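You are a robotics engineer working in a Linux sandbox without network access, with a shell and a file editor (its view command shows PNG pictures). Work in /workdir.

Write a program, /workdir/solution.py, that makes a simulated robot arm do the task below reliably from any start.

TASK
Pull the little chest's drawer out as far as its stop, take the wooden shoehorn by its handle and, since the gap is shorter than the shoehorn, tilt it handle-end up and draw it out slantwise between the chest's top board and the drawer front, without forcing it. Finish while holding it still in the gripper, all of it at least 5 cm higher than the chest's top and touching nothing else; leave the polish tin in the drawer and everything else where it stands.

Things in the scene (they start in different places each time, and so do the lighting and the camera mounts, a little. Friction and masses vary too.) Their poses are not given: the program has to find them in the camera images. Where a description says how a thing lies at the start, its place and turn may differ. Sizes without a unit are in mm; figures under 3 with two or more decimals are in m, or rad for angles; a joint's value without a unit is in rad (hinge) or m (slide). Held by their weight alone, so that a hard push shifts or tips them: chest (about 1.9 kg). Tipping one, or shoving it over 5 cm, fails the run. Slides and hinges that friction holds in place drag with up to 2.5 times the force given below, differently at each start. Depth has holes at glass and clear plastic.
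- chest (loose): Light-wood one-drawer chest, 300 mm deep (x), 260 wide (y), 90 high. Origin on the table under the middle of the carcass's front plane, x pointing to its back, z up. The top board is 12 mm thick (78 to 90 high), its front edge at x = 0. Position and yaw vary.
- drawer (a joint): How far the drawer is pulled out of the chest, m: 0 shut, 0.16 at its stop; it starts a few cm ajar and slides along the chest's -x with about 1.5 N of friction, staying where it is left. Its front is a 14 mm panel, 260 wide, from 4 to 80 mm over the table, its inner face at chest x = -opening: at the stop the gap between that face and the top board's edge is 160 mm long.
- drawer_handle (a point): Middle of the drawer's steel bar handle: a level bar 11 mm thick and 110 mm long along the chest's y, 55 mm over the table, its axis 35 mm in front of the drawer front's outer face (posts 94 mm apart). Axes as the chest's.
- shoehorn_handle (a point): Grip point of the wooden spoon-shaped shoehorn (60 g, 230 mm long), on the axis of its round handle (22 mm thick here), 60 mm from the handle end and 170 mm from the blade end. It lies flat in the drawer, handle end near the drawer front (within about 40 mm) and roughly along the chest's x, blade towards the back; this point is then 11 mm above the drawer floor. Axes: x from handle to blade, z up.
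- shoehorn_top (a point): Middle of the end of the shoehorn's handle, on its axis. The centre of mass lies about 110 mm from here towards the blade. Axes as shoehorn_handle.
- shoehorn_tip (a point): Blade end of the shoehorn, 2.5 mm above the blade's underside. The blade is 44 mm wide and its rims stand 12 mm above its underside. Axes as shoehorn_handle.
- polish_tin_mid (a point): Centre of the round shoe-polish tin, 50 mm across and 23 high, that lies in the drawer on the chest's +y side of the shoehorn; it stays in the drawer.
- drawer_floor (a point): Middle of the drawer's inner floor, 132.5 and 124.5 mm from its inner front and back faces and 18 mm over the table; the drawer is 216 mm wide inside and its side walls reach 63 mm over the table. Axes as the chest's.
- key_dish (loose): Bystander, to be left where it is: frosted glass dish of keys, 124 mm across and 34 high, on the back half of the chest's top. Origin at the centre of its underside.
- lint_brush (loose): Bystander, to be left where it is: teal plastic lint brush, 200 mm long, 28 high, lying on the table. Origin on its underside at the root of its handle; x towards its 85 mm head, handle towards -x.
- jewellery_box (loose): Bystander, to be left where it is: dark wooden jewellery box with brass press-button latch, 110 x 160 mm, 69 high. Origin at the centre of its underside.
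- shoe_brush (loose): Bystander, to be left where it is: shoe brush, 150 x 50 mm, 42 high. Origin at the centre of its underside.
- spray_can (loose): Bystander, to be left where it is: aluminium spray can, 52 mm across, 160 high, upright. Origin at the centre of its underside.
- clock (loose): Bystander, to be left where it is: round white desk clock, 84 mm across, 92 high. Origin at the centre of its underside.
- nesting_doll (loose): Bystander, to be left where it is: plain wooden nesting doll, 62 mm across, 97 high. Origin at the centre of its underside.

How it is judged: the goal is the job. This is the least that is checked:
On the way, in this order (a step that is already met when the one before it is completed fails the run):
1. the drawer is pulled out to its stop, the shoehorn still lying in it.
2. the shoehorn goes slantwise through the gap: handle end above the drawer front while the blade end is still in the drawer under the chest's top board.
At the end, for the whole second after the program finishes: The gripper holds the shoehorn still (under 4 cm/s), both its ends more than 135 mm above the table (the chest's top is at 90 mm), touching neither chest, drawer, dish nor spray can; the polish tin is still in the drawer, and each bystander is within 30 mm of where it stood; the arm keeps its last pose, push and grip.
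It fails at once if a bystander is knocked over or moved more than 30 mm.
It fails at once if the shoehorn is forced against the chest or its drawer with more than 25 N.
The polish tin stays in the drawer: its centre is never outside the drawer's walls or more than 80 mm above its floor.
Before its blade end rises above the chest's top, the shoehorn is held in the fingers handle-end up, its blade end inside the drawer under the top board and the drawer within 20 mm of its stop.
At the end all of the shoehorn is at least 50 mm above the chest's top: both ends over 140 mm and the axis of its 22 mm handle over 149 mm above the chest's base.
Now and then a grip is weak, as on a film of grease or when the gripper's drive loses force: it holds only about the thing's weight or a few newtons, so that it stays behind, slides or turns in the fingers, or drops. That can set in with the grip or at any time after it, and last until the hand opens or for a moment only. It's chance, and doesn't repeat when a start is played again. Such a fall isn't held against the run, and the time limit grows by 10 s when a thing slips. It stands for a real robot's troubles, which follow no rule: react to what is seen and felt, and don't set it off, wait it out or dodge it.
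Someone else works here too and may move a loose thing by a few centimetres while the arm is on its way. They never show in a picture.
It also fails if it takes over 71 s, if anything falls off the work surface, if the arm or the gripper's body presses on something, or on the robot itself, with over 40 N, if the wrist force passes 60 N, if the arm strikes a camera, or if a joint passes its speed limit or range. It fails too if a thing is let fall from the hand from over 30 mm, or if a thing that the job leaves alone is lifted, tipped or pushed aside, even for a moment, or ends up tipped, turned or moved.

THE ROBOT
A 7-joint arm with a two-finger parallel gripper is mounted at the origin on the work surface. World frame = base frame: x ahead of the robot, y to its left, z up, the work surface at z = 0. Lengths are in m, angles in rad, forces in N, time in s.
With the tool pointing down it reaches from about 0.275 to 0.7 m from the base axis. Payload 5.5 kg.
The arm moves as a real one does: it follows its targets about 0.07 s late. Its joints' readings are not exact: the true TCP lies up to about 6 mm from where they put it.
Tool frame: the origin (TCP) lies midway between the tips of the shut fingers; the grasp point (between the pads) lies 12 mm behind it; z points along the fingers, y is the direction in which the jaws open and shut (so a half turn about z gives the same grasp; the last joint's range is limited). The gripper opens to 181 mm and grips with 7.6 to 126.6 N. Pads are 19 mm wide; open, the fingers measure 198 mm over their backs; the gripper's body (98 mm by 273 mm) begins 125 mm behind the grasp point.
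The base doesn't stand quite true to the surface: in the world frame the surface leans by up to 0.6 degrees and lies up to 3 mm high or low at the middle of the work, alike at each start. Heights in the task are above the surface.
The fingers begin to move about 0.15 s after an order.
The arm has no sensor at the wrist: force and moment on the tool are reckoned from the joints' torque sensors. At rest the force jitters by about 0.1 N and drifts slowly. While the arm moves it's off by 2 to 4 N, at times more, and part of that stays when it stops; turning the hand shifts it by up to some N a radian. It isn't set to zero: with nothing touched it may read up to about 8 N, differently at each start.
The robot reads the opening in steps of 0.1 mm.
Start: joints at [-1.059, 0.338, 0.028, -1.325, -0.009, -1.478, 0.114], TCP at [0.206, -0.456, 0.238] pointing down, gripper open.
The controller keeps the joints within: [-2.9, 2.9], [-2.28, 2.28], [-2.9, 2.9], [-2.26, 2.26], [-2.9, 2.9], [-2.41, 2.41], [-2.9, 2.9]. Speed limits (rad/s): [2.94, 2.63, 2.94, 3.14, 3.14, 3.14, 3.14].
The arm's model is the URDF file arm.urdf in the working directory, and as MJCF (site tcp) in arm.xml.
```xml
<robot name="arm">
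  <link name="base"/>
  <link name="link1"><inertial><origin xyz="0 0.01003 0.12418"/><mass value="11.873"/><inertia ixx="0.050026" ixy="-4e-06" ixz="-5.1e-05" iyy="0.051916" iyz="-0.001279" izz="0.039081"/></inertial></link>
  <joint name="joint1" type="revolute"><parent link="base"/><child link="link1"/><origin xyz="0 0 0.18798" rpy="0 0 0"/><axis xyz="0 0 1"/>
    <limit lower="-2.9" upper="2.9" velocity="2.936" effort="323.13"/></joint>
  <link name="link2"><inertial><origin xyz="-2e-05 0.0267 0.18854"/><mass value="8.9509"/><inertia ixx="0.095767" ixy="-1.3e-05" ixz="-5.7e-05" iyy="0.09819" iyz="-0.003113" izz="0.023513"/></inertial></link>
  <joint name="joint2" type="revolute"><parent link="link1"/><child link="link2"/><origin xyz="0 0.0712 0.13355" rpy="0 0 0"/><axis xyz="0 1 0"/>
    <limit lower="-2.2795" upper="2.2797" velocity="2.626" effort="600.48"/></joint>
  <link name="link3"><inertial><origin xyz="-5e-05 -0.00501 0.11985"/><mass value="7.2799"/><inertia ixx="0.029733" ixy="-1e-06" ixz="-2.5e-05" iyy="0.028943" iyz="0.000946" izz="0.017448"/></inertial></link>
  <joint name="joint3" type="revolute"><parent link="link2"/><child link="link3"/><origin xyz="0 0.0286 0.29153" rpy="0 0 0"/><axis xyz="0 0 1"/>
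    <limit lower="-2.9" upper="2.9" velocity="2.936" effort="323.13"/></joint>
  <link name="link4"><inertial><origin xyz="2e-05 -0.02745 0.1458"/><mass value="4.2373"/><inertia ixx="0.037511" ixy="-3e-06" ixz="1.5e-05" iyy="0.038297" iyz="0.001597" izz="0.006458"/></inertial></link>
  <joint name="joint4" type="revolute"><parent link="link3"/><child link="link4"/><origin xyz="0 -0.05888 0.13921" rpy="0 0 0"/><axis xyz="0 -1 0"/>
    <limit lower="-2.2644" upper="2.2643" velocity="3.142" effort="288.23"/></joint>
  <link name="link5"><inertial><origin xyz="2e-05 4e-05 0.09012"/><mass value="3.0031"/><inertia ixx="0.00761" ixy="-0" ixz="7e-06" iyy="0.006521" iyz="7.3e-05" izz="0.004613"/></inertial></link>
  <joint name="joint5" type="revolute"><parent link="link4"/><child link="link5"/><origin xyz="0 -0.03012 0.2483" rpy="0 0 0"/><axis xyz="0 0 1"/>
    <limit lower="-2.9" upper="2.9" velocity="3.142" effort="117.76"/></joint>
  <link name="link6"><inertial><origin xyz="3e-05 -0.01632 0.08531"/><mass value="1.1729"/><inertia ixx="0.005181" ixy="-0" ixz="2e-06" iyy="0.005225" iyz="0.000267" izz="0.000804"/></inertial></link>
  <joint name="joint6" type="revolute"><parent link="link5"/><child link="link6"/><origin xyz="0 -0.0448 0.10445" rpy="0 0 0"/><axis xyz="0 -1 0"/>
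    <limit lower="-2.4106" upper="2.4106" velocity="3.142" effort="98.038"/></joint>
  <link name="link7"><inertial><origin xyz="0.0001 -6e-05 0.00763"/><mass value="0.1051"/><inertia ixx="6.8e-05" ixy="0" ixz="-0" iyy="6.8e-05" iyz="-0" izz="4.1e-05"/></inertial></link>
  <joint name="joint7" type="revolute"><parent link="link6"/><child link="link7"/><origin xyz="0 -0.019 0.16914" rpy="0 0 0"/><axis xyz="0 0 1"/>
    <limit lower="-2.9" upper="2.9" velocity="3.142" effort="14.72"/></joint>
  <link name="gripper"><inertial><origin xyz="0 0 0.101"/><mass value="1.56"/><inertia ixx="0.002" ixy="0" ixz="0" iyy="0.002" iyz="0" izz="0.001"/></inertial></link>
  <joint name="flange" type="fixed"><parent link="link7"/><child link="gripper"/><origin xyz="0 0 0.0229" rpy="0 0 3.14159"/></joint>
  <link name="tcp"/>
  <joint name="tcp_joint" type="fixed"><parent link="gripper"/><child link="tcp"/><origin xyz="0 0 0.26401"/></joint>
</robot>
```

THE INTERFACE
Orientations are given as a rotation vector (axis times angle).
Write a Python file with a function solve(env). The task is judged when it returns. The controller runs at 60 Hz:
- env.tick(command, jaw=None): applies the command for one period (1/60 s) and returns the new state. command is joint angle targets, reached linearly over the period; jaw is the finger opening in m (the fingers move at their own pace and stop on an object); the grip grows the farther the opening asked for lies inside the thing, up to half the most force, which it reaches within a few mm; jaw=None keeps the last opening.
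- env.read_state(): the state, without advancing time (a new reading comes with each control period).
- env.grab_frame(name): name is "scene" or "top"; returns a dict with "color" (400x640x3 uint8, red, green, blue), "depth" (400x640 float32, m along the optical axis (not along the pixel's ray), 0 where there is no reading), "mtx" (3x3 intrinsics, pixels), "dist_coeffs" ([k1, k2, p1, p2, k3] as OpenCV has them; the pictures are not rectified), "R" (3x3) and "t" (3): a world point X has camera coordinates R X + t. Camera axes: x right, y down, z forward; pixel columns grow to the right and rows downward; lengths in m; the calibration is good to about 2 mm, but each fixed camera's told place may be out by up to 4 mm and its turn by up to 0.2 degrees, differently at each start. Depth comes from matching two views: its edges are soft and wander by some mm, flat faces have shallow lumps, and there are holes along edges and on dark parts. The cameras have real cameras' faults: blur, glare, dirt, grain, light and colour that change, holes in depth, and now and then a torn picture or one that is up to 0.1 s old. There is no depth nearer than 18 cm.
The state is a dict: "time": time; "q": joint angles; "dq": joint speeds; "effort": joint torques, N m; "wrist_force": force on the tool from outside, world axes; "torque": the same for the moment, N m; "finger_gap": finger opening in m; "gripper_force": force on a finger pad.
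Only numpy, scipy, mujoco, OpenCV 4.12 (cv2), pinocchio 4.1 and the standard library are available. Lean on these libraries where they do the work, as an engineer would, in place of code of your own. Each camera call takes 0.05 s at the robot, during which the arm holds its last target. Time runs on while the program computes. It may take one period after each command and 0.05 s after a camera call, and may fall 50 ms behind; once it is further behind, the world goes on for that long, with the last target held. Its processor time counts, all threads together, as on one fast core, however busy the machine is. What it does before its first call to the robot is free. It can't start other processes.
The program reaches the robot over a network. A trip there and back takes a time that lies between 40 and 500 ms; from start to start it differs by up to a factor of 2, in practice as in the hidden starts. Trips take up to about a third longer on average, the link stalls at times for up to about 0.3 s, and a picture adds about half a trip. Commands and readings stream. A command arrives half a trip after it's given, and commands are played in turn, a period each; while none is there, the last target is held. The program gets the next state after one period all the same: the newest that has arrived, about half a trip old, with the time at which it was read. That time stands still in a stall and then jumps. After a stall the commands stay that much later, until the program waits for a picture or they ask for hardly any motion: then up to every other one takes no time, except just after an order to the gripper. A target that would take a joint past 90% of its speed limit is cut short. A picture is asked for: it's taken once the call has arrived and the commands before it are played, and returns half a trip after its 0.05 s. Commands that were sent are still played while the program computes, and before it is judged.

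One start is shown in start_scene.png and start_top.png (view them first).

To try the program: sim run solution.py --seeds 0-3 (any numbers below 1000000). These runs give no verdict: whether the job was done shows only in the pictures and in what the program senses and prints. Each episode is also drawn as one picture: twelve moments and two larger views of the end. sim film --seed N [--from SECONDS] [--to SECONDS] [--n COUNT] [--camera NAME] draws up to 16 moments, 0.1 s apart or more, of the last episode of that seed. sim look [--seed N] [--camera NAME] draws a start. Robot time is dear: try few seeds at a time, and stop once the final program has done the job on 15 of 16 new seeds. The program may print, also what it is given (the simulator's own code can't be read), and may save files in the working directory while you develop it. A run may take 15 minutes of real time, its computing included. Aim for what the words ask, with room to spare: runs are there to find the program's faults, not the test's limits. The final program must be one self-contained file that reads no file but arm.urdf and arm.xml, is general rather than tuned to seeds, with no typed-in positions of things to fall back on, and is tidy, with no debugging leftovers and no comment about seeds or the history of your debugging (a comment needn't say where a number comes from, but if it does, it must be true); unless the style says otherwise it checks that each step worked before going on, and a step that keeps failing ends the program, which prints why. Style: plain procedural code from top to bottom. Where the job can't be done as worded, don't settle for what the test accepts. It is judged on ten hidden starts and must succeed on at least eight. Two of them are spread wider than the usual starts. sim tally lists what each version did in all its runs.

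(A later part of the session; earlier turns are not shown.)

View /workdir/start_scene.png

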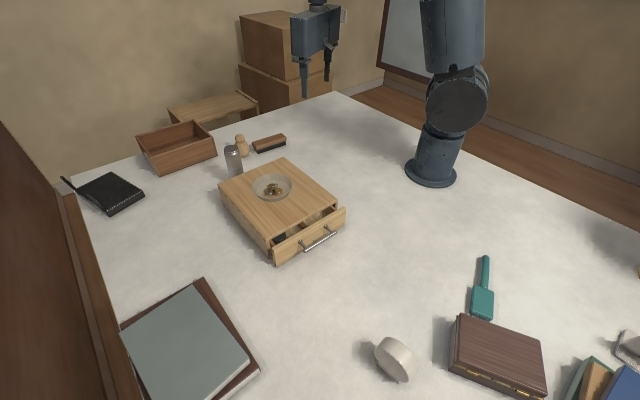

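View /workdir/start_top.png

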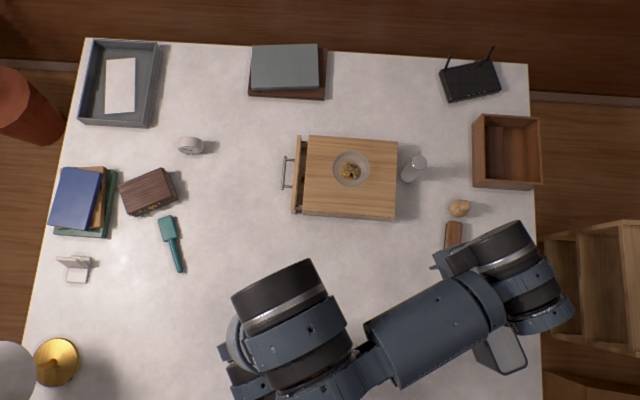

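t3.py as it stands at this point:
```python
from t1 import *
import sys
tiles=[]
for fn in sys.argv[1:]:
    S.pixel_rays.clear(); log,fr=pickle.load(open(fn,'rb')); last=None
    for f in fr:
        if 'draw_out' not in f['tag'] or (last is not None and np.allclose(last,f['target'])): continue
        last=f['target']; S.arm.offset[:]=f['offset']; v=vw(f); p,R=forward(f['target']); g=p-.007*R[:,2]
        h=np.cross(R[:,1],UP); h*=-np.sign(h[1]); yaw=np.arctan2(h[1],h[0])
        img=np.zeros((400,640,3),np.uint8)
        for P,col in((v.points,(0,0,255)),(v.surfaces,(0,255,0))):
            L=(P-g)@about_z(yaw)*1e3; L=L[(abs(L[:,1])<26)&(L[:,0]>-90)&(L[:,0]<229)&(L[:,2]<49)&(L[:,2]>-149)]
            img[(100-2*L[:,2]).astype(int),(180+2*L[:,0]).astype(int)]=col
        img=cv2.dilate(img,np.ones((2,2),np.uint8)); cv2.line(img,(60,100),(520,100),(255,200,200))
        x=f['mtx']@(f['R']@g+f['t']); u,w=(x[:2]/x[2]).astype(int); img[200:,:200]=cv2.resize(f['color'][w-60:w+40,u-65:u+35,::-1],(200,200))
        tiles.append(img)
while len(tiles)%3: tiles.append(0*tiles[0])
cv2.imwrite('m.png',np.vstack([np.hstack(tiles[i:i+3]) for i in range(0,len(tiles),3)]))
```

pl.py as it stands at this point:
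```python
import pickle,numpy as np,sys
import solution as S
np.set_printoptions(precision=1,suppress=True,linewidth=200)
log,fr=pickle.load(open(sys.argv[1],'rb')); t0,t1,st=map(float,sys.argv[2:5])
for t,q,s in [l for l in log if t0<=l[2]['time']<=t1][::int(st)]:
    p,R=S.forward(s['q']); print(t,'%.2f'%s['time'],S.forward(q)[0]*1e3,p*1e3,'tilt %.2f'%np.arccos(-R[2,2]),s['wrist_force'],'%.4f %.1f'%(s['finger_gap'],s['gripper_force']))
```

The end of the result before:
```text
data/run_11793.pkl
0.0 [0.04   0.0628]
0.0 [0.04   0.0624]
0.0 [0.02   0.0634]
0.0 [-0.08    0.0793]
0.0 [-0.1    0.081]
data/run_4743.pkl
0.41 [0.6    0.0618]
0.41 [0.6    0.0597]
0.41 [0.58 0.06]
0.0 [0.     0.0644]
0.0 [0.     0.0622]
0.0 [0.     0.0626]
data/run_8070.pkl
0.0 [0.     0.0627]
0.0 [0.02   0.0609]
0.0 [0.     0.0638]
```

```bash
cd /workdir; sim run dev.py --seeds 1,4,7,11
```

```text
seed 1: ran (57.43 s, 1.12 s of it while the program computed)
  peaks (forces smoothed over 0.04 s; joint_speed as a share of its limit): {'wrist_N': 12.15, 'joint_speed': 0.66}
  printed:
      1.1 fit_chest [0.6027 0.1265 5.1059 0.0285] 
      1.1 clutter nearest in finger lane [-0.2583 -0.2579 -0.2577] 
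      4.8 touch_table/fit_chest [0.6027 0.1266 5.1069 0.0279] 
      4.8 touch_table/hand_error [ 0.6 -2.7  2.3] 
      7.4 touch_table/feel None pad max 0.0 last 0.0 gap 0.0290
      9.5 touch_table/feel [0.48   0.1872 0.0002] pad max 3.8 last 3.8 gap 0.0290
     10.5 touch_table [-0.5555  2.68   -2.0969] 
     12.0 hook_bar/fit_chest [0.6031 0.1258 5.1061 0.0292] 
     12.0 hook_bar/hand_error [0.9 1.  1.1] 
     14.7 hook_bar/feel None pad max 0.0 last 0.0 gap 0.0290
     15.1 hook_bar/fit_chest [0.6031 0.126  5.1049 0.0288] 
     19.4 pull_to_stop/feel [0.5205 0.325  0.043 ] pad max 2.5 last 2.4 gap 0.0150
     21.6 pull_to_stop  pad max 2.7 last 0.0 gap 0.0200
     24.0 survey/fit_chest [0.6009 0.1299 5.1083 0.1641] 
     24.0 survey/hand_error [ 1.2 -1.8  2.5] 
     24.0 survey/find_shoehorn (array([-0.088, -0.016,  0.029]), 0.011, 0) 
     25.4 grasp/find_shoehorn (array([-0.088 , -0.0158,  0.029 ]), 0.012, 0) 
     28.1 grasp/feel None pad max 0.0 last 0.0 gap 0.0480
     28.6 grasp True pad max 63.5 last 63.1 gap 0.0209
     32.5 draw_out/see_held (3.3306690738754696e-16, 0.015) 
     33.0 draw_out/see_held (0.02000000000000035, 0.015) 
    the shoehorn slipped or met resistance: letting it go to take it again
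     33.6 draw_out/see_held (3.3306690738754696e-16, 0.015) 
     33.6 draw_out/way_down [array([-0.175,  0.104,  0.   ])] 
     36.0 draw_out False pad max 63.1 last 0.0 gap 0.0360
     37.5 survey/fit_chest [0.6012 0.1294 5.1082 0.164 ] 
     37.5 survey/hand_error [ 0.4 -1.7  2.3] 
     37.5 survey/find_shoehorn (array([-0.1371, -0.0121,  0.0821]), -0.069, 0.348) 
     39.1 grasp/find_shoehorn (array([-0.1372, -0.012 ,  0.0819]), -0.055, 0.344) 
     41.5 grasp/feel None pad max 0.0 last 0.0 gap 0.0480
     42.0 grasp True pad max 63.6 last 63.1 gap 0.0209
    the shoehorn slipped or met resistance: letting it go to take it again
     44.3 draw_out False pad max 63.1 last 0.0 gap 0.0360
     45.9 survey/fit_chest [0.6009 0.1299 5.1085 0.1627] 
     45.9 survey/hand_error [-0.   0.6  2.6] 
     45.9 survey/find_shoehorn (array([-0.1343, -0.0082,  0.0819]), -0.075, 0.327) 
     47.5 grasp/find_shoehorn (array([-0.1335, -0.0082,  0.0816]), -0.074, 0.34) 
     49.9 grasp/feel None pad max 0.0 last 0.0 gap 0.0480
     50.4 grasp True pad max 63.3 last 62.9 gap 0.0209
     53.5 draw_out/see_held (3.3306690738754696e-16, 0.05689843061134506) 
     54.9 draw_out/see_held (3.3306690738754696e-16, 0.05884583198934964) 
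     56.0 draw_out/see_held (-0.019999999999999685, 0.05903261955805124) 
     56.0 draw_out True pad max 63.0 last 63.0 gap 0.0209
    done: the shoehorn is out and held
    data/run_6547.pkl
seed 4: ran (35.3 s, 0.62 s of it while the program computed)
  peaks (forces smoothed over 0.04 s; joint_speed as a share of its limit): {'wrist_N': 10.75, 'joint_speed': 0.65}
  printed:
      1.1 fit_chest [0.5901 0.0653 4.5886 0.0334] 
      1.1 clutter nearest in finger lane [-0.3566 -0.3566 -0.3559] 
      4.8 touch_table/fit_chest [0.5896 0.0649 4.5879 0.0342] 
      4.8 touch_table/hand_error [-6.2  0.2  4.2] 
      7.5 touch_table/feel None pad max 0.0 last 0.0 gap 0.0290
      9.1 touch_table/feel [0.5139 0.1842 0.0017] pad max 3.7 last 3.7 gap 0.0290
     10.1 touch_table [ 6.2463 -0.1728 -2.4857] 
     11.5 hook_bar/fit_chest [0.5901 0.0657 4.5869 0.0333] 
     11.5 hook_bar/hand_error [2.7 0.  3.2] 
     14.3 hook_bar/feel None pad max 0.0 last 0.0 gap 0.0290
     14.6 hook_bar/fit_chest [0.5899 0.0651 4.5879 0.0341] 
     18.4 pull_to_stop/feel [0.6165 0.2753 0.043 ] pad max 2.7 last 2.5 gap 0.0150
     20.7 pull_to_stop  pad max 2.7 last 0.0 gap 0.0200
     23.0 survey/fit_chest [0.59   0.0675 4.5879 0.1615] 
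     23.0 survey/hand_error [ 1.2 -2.9  3.3] 
     23.0 survey/find_shoehorn (array([-0.0784, -0.0183,  0.029 ]), 0.012, 0) 
     24.4 grasp/find_shoehorn (array([-0.0785, -0.0174,  0.029 ]), 0.035, 0) 
     27.0 grasp/feel None pad max 0.0 last 0.0 gap 0.0480
     27.6 grasp True pad max 63.5 last 63.1 gap 0.0209
     31.4 draw_out/see_held (0.04000000000000037, 0.061499003898456396) 
     32.8 draw_out/see_held (0.02000000000000035, 0.06266972433255241) 
     33.9 draw_out/see_held (3.3306690738754696e-16, 0.0628730972548824) 
     33.9 draw_out True pad max 63.2 last 63.1 gap 0.0209
    done: the shoehorn is out and held
    data/run_11793.pkl
seed 7: ran (45.2 s, 0.99 s of it while the program computed)
  peaks (forces smoothed over 0.04 s; joint_speed as a share of its limit): {'wrist_N': 13.18, 'joint_speed': 0.65}
  printed:
      1.1 fit_chest [0.4758 0.129  4.6682 0.0283] 
      1.1 clutter nearest in finger lane [-0.2973 -0.2971 -0.297 ] 
      5.1 touch_table/fit_chest [0.4755 0.1292 4.6721 0.0278] 
      5.1 touch_table/hand_error [-8.2  3.5  2.4] 
      7.7 touch_table/feel None pad max 0.0 last 0.0 gap 0.0290
      9.4 touch_table/feel [0.3899 0.2354 0.0014] pad max 3.6 last 3.6 gap 0.0290
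     10.4 touch_table [ 8.2308 -3.5    -0.9603] 
     12.1 hook_bar/fit_chest [0.4759 0.1291 4.6671 0.0283] 
     12.1 hook_bar/hand_error [ 2.1 -0.   2.4] 
     14.8 hook_bar/feel None pad max 0.0 last 0.0 gap 0.0290
     15.2 hook_bar/fit_chest [0.4756 0.1292 4.6698 0.0285] 
     18.9 pull_to_stop/feel [0.4851 0.3397 0.043 ] pad max 3.0 last 3.0 gap 0.0150
     21.2 pull_to_stop  pad max 3.7 last 0.0 gap 0.0200
     23.5 survey/fit_chest [0.475  0.1292 4.6731 0.1623] 
     23.5 survey/hand_error [ 2.1 -2.4  3.4] 
     23.5 survey/find_shoehorn (array([-0.0841, -0.056 ,  0.029 ]), -0.003, 0) 
     25.1 grasp/find_shoehorn (array([-0.0845, -0.0564,  0.029 ]), -0.02, 0) 
     27.8 grasp/feel None pad max 0.0 last 0.0 gap 0.0480
     28.3 grasp True pad max 63.5 last 63.1 gap 0.0209
    the shoehorn slipped or met resistance: letting it go to take it again
     30.9 draw_out False pad max 63.1 last 0.0 gap 0.0360
     32.4 survey/fit_chest [0.475  0.1293 4.6738 0.1621] 
     32.4 survey/hand_error [-0.6  0.2  1.4] 
     32.4 survey/find_shoehorn (array([-0.0839, -0.0538,  0.029 ]), -0.063, 0) 
     34.0 grasp/find_shoehorn (array([-0.0845, -0.054 ,  0.029 ]), -0.062, 0) 
     36.7 grasp/feel None pad max 0.0 last 0.0 gap 0.0480
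     37.2 grasp True pad max 63.2 last 62.8 gap 0.0209
     41.1 draw_out/see_held (0.02000000000000035, 0.05849428703692718) 
     42.5 draw_out/see_held (3.3306690738754696e-16, 0.05714773686040921) 
     43.8 draw_out/see_held (3.3306690738754696e-16, 0.05756432443996854) 
     43.8 draw_out True pad max 62.9 last 62.8 gap 0.0209
    done: the shoehorn is out and held
    data/run_12293.pkl
seed 11: ran (35.46 s, 0.71 s of it while the program computed)
  peaks (forces smoothed over 0.04 s; joint_speed as a share of its limit): {'wrist_N': 11.85, 'joint_speed': 0.65}
  printed:
      1.1 fit_chest [ 0.5727 -0.1189  4.5572  0.0254] 
      1.1 clutter nearest in finger lane [] 
      4.3 touch_table/fit_chest [ 0.5722 -0.1191  4.56    0.0256] 
      4.3 touch_table/hand_error [-0.6 -0.6  2.3] 
      6.9 touch_table/feel None pad max 0.0 last 0.0 gap 0.0290
      9.0 touch_table/feel [ 0.4985 -0.006   0.0001] pad max 3.1 last 3.1 gap 0.0290
     10.0 touch_table [ 0.6255  0.5973 -2.2568] 
     11.5 hook_bar/fit_chest [ 0.5732 -0.1175  4.5551  0.0243] 
     11.5 hook_bar/hand_error [1.1 1.  1.6] 
     14.2 hook_bar/feel None pad max 0.0 last 0.0 gap 0.0290
     14.6 hook_bar/fit_chest [ 0.573  -0.1184  4.5593  0.0255] 
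     18.4 pull_to_stop/feel [0.6055 0.09   0.043 ] pad max 3.0 last 2.6 gap 0.0150
     20.6 pull_to_stop  pad max 3.0 last 0.0 gap 0.0200
     23.0 survey/fit_chest [ 0.5725 -0.1176  4.5638  0.1619] 
     23.0 survey/hand_error [ 1.7 -3.5  1.2] 
     23.0 survey/find_shoehorn (array([-0.075 , -0.0514,  0.029 ]), 0.033, 0) 
     24.6 grasp/find_shoehorn (array([-0.0762, -0.052 ,  0.029 ]), 0.009, 0) 
     27.2 grasp/feel None pad max 0.0 last 0.0 gap 0.0480
     27.7 grasp True pad max 63.7 last 63.3 gap 0.0208
     31.6 draw_out/see_held (0.02000000000000035, 0.07087256911553044) 
     32.9 draw_out/see_held (3.3306690738754696e-16, 0.06987657995363403) 
     34.0 draw_out/see_held (0.02000000000000035, 0.07054560262433814) 
     34.0 draw_out True pad max 63.3 last 63.3 gap 0.0208
    done: the shoehorn is out and held
    data/run_10257.pkl
seed 1 drawn, picture: /workdir/pics/film_14_1.png
seed 4 drawn, picture: /workdir/pics/film_14_4.png
seed 7 drawn, picture: /workdir/pics/film_14_7.png
seed 11 drawn, picture: /workdir/pics/film_14_11.png
4 run
```

```bash
cd /workdir; python3 t3.py data/run_6547.pkl; python3 pl.py data/run_6547.pkl 41.9 43.2 4; python3 pl.py data/run_12293.pkl 28.2 30 4;  python3 pl.py data/run_12293.pkl 15.4 20.5 8; sim film --seed 1 --from 33 --to 45 --n 16
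```

View /workdir/m.png

```text
/grasp 41.90 [533.3 258.6  73.5] [532.9 258.7  73. ] tilt 0.35 [-6.5  5.4  2.2] 0.0210 63.6
/grasp 41.97 [533.3 258.6  73.5] [532.9 258.7  73.1] tilt 0.35 [-6.6  5.4  2.5] 0.0209 63.1
/draw_out 42.03 [533.3 258.6  73.5] [532.9 258.7  73. ] tilt 0.35 [-6.5  5.5  2.4] 0.0209 63.1
/draw_out 42.11 [533.3 258.5  74.1] [532.9 258.7  73.1] tilt 0.35 [-6.5  5.3  2.4] 0.0215 11.1
/draw_out 42.17 [533.3 258.5  74.5] [532.9 258.7  73. ] tilt 0.35 [-6.5  5.5  2.2] 0.0216 2.1
/draw_out 42.23 [533.3 258.5  76.2] [532.8 259.1  73.1] tilt 0.35 [-6.9  4.9  1.9] 0.0216 1.6
/draw_out 42.31 [533.3 258.6  78.8] [532.7 259.4  73.2] tilt 0.35 [-6.5  4.7  1.7] 0.0216 1.6
/draw_out 42.37 [533.3 258.6  81.3] [532.7 259.4  73.2] tilt 0.35 [-5.7  5.1  1.8] 0.0216 1.6
/draw_out 42.44 [533.3 258.6  83. ] [530.3 259.   73.5] tilt 0.35 [-6.2  4.4  0.2] 0.0218 1.5
/draw_out 42.51 [533.3 258.6  83.5] [529.  259.   75.4] tilt 0.35 [-6.   5.8 -1.2] 0.0216 1.5
/draw_out/let_go 42.57 [533.3 258.6  83.5] [530.  259.5  78.5] tilt 0.35 [-6.1  5.5 -0.2] 0.0216 1.5
/draw_out/let_go 42.63 [533.3 258.6  83.5] [531.7 260.   81.5] tilt 0.35 [-6.5  5.4  1. ] 0.0216 1.5
/draw_out/let_go 42.70 [533.3 258.6  83.5] [532.5 260.3  83.1] tilt 0.35 [-5.6  5.6  0.1] 0.0209 1.7
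/draw_out/let_go 42.77 [533.3 258.6  83.5] [532.7 259.7  83.3] tilt 0.35 [-7.   3.5  0.2] 0.0205 1.6
/draw_out/let_go 42.84 [533.3 258.6  83.5] [532.7 259.3  83.2] tilt 0.35 [-6.9  3.8 -1. ] 0.0279 0.0
/draw_out/let_go 42.90 [533.3 258.6  83.5] [532.8 259.2  83.3] tilt 0.35 [-7.1  3.9 -1.2] 0.0336 0.0
/draw_out/let_go 42.97 [533.3 258.6  83.5] [532.9 259.1  83.3] tilt 0.35 [-6.6  4.  -1.1] 0.0354 0.0
/draw_out/let_go 43.03 [533.3 258.6  83.5] [533.1 258.9  83.4] tilt 0.35 [-7.   4.3 -0.7] 0.0359 0.0
/draw_out/let_go 43.10 [533.3 258.5  83.9] [533.1 258.9  83.4] tilt 0.35 [-7.2  4.4 -0.7] 0.0360 0.0
/draw_out/let_go 43.17 [533.5 257.9  85.6] [533.1 258.9  83.4] tilt 0.35 [-7.3  4.7 -0.5] 0.0360 0.0
/grasp 28.20 [426.4 214.3  21. ] [425.9 214.2  20.6] tilt 0.00 [-4.8 -5.2  0.3] 0.0209 63.1
/grasp 28.27 [426.4 214.3  21. ] [425.9 214.2  20.5] tilt 0.00 [-4.3 -5.2  0.8] 0.0209 63.1
/draw_out 28.33 [426.4 214.3  21.1] [425.9 214.2  20.5] tilt 0.00 [-4.4 -5.   0.6] 0.0209 63.1
/draw_out 28.40 [426.4 214.4  22. ] [426.  214.2  20.6] tilt 0.00 [-4.1 -5.   0.6] 0.0214 14.9
/draw_out 28.47 [426.4 214.4  22.3] [425.9 214.2  20.6] tilt 0.00 [-4.3 -5.1  0.6] 0.0219 2.3
/draw_out 28.53 [426.4 214.4  23.6] [426.  214.2  20.6] tilt 0.00 [-5.2 -4.3  0.3] 0.0220 1.8
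/draw_out 28.60 [426.4 214.4  25.9] [426.7 214.   20.8] tilt 0.00 [-4.5 -4.4 -0.4] 0.0220 1.8
/draw_out 28.67 [426.4 214.3  28.4] [427.  214.   21.3] tilt 0.00 [-4.6 -4.  -0. ] 0.0220 1.8
/draw_out 28.73 [426.4 214.3  30.3] [426.9 213.8  22.6] tilt 0.00 [-4.5 -2.7 -1.2] 0.0220 1.8
/draw_out 28.80 [426.4 214.3  31. ] [424.4 212.2  24.5] tilt 0.00 [-4.7 -2.9 -1.1] 0.0220 1.8
/draw_out/let_go 28.87 [426.4 214.3  31. ] [423.2 211.3  26.9] tilt 0.01 [-4.8 -4.  -0.9] 0.0215 1.8
/draw_out/let_go 28.93 [426.4 214.3  31. ] [424.5 212.   29.4] tilt 0.00 [-5.4 -4.1  1.4] 0.0204 1.8
/draw_out/let_go 29.00 [426.4 214.3  31. ] [425.8 212.9  30.7] tilt 0.00 [-5.8 -4.2  1. ] 0.0194 1.8
/draw_out/let_go 29.07 [426.4 214.3  31. ] [426.3 213.1  31. ] tilt 0.00 [-4.3 -3.9  1.3] 0.0187 1.9
/draw_out/let_go 29.12 [426.4 214.3  31. ] [426.4 213.2  31.1] tilt 0.00 [-4.3 -3.9 -1.1] 0.0211 0.0
/draw_out/let_go 29.20 [426.4 214.3  31. ] [426.5 213.3  31.2] tilt 0.00 [-4.2 -3.5 -1.1] 0.0318 0.0
/draw_out/let_go 29.27 [426.4 214.3  31. ] [426.7 213.5  31.4] tilt 0.00 [-4.6 -3.8 -0.9] 0.0350 0.0
/draw_out/let_go 29.33 [426.4 214.3  31. ] [426.9 213.5  31.5] tilt 0.00 [-4.9 -3.9 -0.7] 0.0358 0.0
/draw_out/let_go 29.40 [426.4 214.3  31.3] [426.8 213.8  31.5] tilt 0.00 [-4.7 -3.9 -0.9] 0.0360 0.0
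/draw_out/let_go 29.47 [426.4 214.3  32.7] [426.8 213.9  31.5] tilt 0.00 [-4.2 -4.  -1.2] 0.0360 0.0
/draw_out/let_go 29.53 [426.4 214.3  35.9] [426.8 213.9  31.6] tilt 0.00 [-4.1 -3.5 -1.1] 0.0360 0.0
/draw_out/let_go 29.60 [426.4 214.3  40.8] [426.4 213.6  31.8] tilt 0.00 [-5.  -3.8 -0.9] 0.0360 0.0
/draw_out/let_go 29.67 [426.4 214.3  46.9] [425.6 213.   32.8] tilt 0.00 [-5.6 -4.2 -2.2] 0.0360 0.0
/draw_out/let_go 29.73 [426.4 214.3  53.5] [425.1 212.7  36. ] tilt 0.01 [-5.7 -4.3 -1.5] 0.0360 0.0
/draw_out/let_go 29.80 [426.4 214.3  59.8] [425.  213.2  41.7] tilt 0.01 [-5.7 -3.7 -1. ] 0.0360 0.0
/draw_out/let_go 29.87 [426.4 214.3  65.1] [425.7 213.8  49.2] tilt 0.00 [-6.  -3.9 -1.7] 0.0360 0.0
/draw_out/let_go 29.93 [426.4 214.3  68.7] [426.5 214.4  57. ] tilt 0.00 [-4.7 -2.9  0.7] 0.0360 0.0
/draw_out/let_go 30.00 [426.4 214.3  70.6] [427.1 214.8  63.8] tilt 0.00 [-4.9 -3.6  0.9] 0.0360 0.0
/hook_bar 15.40 [485.5 202.8  42. ] [485.  202.5  41.4] tilt 0.00 [-2.1 -2.  -0.2] 0.0290 0.0
/hook_bar 15.53 [485.5 202.8  42. ] [485.  202.6  41.4] tilt 0.00 [-1.9 -2.  -0.4] 0.0288 0.0
/pull_to_stop 15.68 [485.5 202.9  42. ] [485.  202.5  41.4] tilt 0.00 [-1.9 -2.  -0.2] 0.0161 0.0
/pull_to_stop 15.81 [485.5 204.4  42. ] [484.9 202.6  41.4] tilt 0.00 [-1.8 -2.1 -0.1] 0.0151 0.0
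/pull_to_stop 15.94 [485.7 208.2  42. ] [484.8 203.1  41.4] tilt 0.00 [-0.2 -3.6  0. ] 0.0150 0.7
/pull_to_stop 16.07 [486.  215.1  42. ] [484.2 205.6  41.6] tilt 0.00 [-3.4 -5.3 -1.5] 0.0150 1.0
/pull_to_stop 16.21 [486.4 224.9  42. ] [485.9 212.8  42.9] tilt 0.00 [-2.8 -3.4 -1.7] 0.0150 1.0
/pull_to_stop 16.34 [487.  237.4  42. ] [486.7 222.3  42.6] tilt 0.00 [-2.2 -4.9  2.9] 0.0150 1.1
/pull_to_stop 16.48 [487.6 251.7  42. ] [487.2 234.4  42.2] tilt 0.00 [-1.6 -4.2  2.2] 0.0150 1.1
/pull_to_stop 16.61 [488.2 267.   42. ] [487.7 248.6  42.1] tilt 0.00 [-0.2 -4.1  0.8] 0.0150 1.1
/pull_to_stop 16.74 [488.9 282.2  42. ] [488.1 263.9  42. ] tilt 0.00 [ 0.3 -3.7  1.6] 0.0150 1.1
/pull_to_stop 16.88 [489.5 296.3  42. ] [488.6 279.2  41.9] tilt 0.00 [ 0.5 -3.4  0.7] 0.0150 1.1
/pull_to_stop 17.01 [490.  308.4  42. ] [489.2 293.4  41.9] tilt 0.00 [ 0.2 -4.3  1.2] 0.0150 1.1
/pull_to_stop 17.14 [490.4 317.9  42. ] [489.8 306.2  41.9] tilt 0.00 [-0.8 -4.   0.7] 0.0150 1.0
/pull_to_stop 17.27 [490.7 324.4  42. ] [490.2 316.3  41.8] tilt 0.00 [ 0.3 -3.6  1.9] 0.0150 0.9
/pull_to_stop 17.41 [490.8 327.9  42. ] [490.5 323.4  41.9] tilt 0.00 [-0.5 -3.6  0.3] 0.0150 0.9
/pull_to_stop 17.54 [490.9 329.1  42. ] [490.7 327.4  41.9] tilt 0.00 [ 0.1 -2.9 -0.6] 0.0150 0.8
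/pull_to_stop/feel 17.68 [490.9 329.5  42. ] [490.7 328.9  41.9] tilt 0.00 [-0.  -2.9 -1. ] 0.0150 0.8
/pull_to_stop/feel 17.81 [490.9 330.4  42. ] [490.7 329.   42. ] tilt 0.00 [-1.5 -2.9 -1.7] 0.0150 0.8
/pull_to_stop/feel 17.94 [491.  331.4  42. ] [490.8 330.   42.3] tilt 0.00 [-3.  -2.1 -0.8] 0.0150 0.8
/pull_to_stop/feel 18.07 [491.  332.3  42. ] [490.8 331.2  42.1] tilt 0.00 [-3.2 -2.6  2.4] 0.0150 0.8
/pull_to_stop/feel 18.21 [491.  333.2  42. ] [490.9 332.2  42.1] tilt 0.00 [-3.4 -3.3  2.2] 0.0150 0.8
/pull_to_stop/feel 18.34 [491.1 334.1  42. ] [491.  333.1  42.1] tilt 0.00 [-2.9 -3.3  2.8] 0.0150 0.8
/pull_to_stop/feel 18.48 [491.1 335.1  42. ] [491.  334.   42.1] tilt 0.00 [-2.9 -3.4  1.9] 0.0150 0.8
/pull_to_stop/feel 18.61 [491.2 336.   42. ] [491.1 334.7  42. ] tilt 0.00 [-3.4 -4.1  1.8] 0.0150 0.8
/pull_to_stop/feel 18.74 [491.2 336.9  42. ] [491.1 335.7  42. ] tilt 0.00 [-3.9 -3.4  1.6] 0.0150 0.8
/pull_to_stop/feel 18.88 [491.2 336.2  42. ] [491.1 336.3  42. ] tilt 0.00 [-2.1 -7.7  2.2] 0.0150 3.0
/pull_to_stop 19.01 [491.2 336.2  42. ] [491.2 336.3  42. ] tilt 0.00 [-3.  -8.   3.6] 0.0151 2.8
/pull_to_stop 19.14 [491.1 335.   42. ] [491.2 336.3  42. ] tilt 0.00 [-3.  -8.   3.5] 0.0151 2.8
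/pull_to_stop 19.27 [491.  333.7  42. ] [491.2 336.4  42. ] tilt 0.00 [-2.9 -8.1  3.7] 0.0151 2.8
/pull_to_stop 19.41 [491.  333.7  42. ] [491.2 336.3  42. ] tilt 0.00 [-2.9 -8.1  3.5] 0.0151 2.8
/pull_to_stop 19.54 [491.  333.7  42. ] [491.2 336.3  42. ] tilt 0.00 [-2.7 -7.9  3.5] 0.0151 2.8
/pull_to_stop 19.68 [491.  333.7  42.2] [491.2 336.4  42. ] tilt 0.00 [-2.7 -1.6  0. ] 0.0194 0.0
/pull_to_stop 19.81 [491.  333.7  46.4] [490.4 335.7  41. ] tilt 0.00 [-2.3 -1.3 -1.3] 0.0200 0.0
/pull_to_stop 19.94 [491.  333.7  57. ] [491.2 335.   42.8] tilt 0.00 [-1.4 -0.2 -1. ] 0.0200 0.0
/pull_to_stop 20.07 [491.  333.7  70.5] [487.7 330.9  50.4] tilt 0.01 [-1.4 -1.5 -0.7] 0.0200 0.0
/pull_to_stop 20.21 [491.  333.7  81.6] [490.3 332.3  66.3] tilt 0.00 [-1.2  0.7  1.2] 0.0200 0.0
/pull_to_stop 20.34 [491.  333.7  86.6] [492.  333.2  80.4] tilt 0.00 [-2.5 -1.6 -0.4] 0.0200 0.0
/pull_to_stop 20.48 [491.  333.7  87.2] [492.2 333.3  87.1] tilt 0.00 [-2.6 -0.7  1.3] 0.0200 0.0
picture: /workdir/pics/part_2_1.png
```

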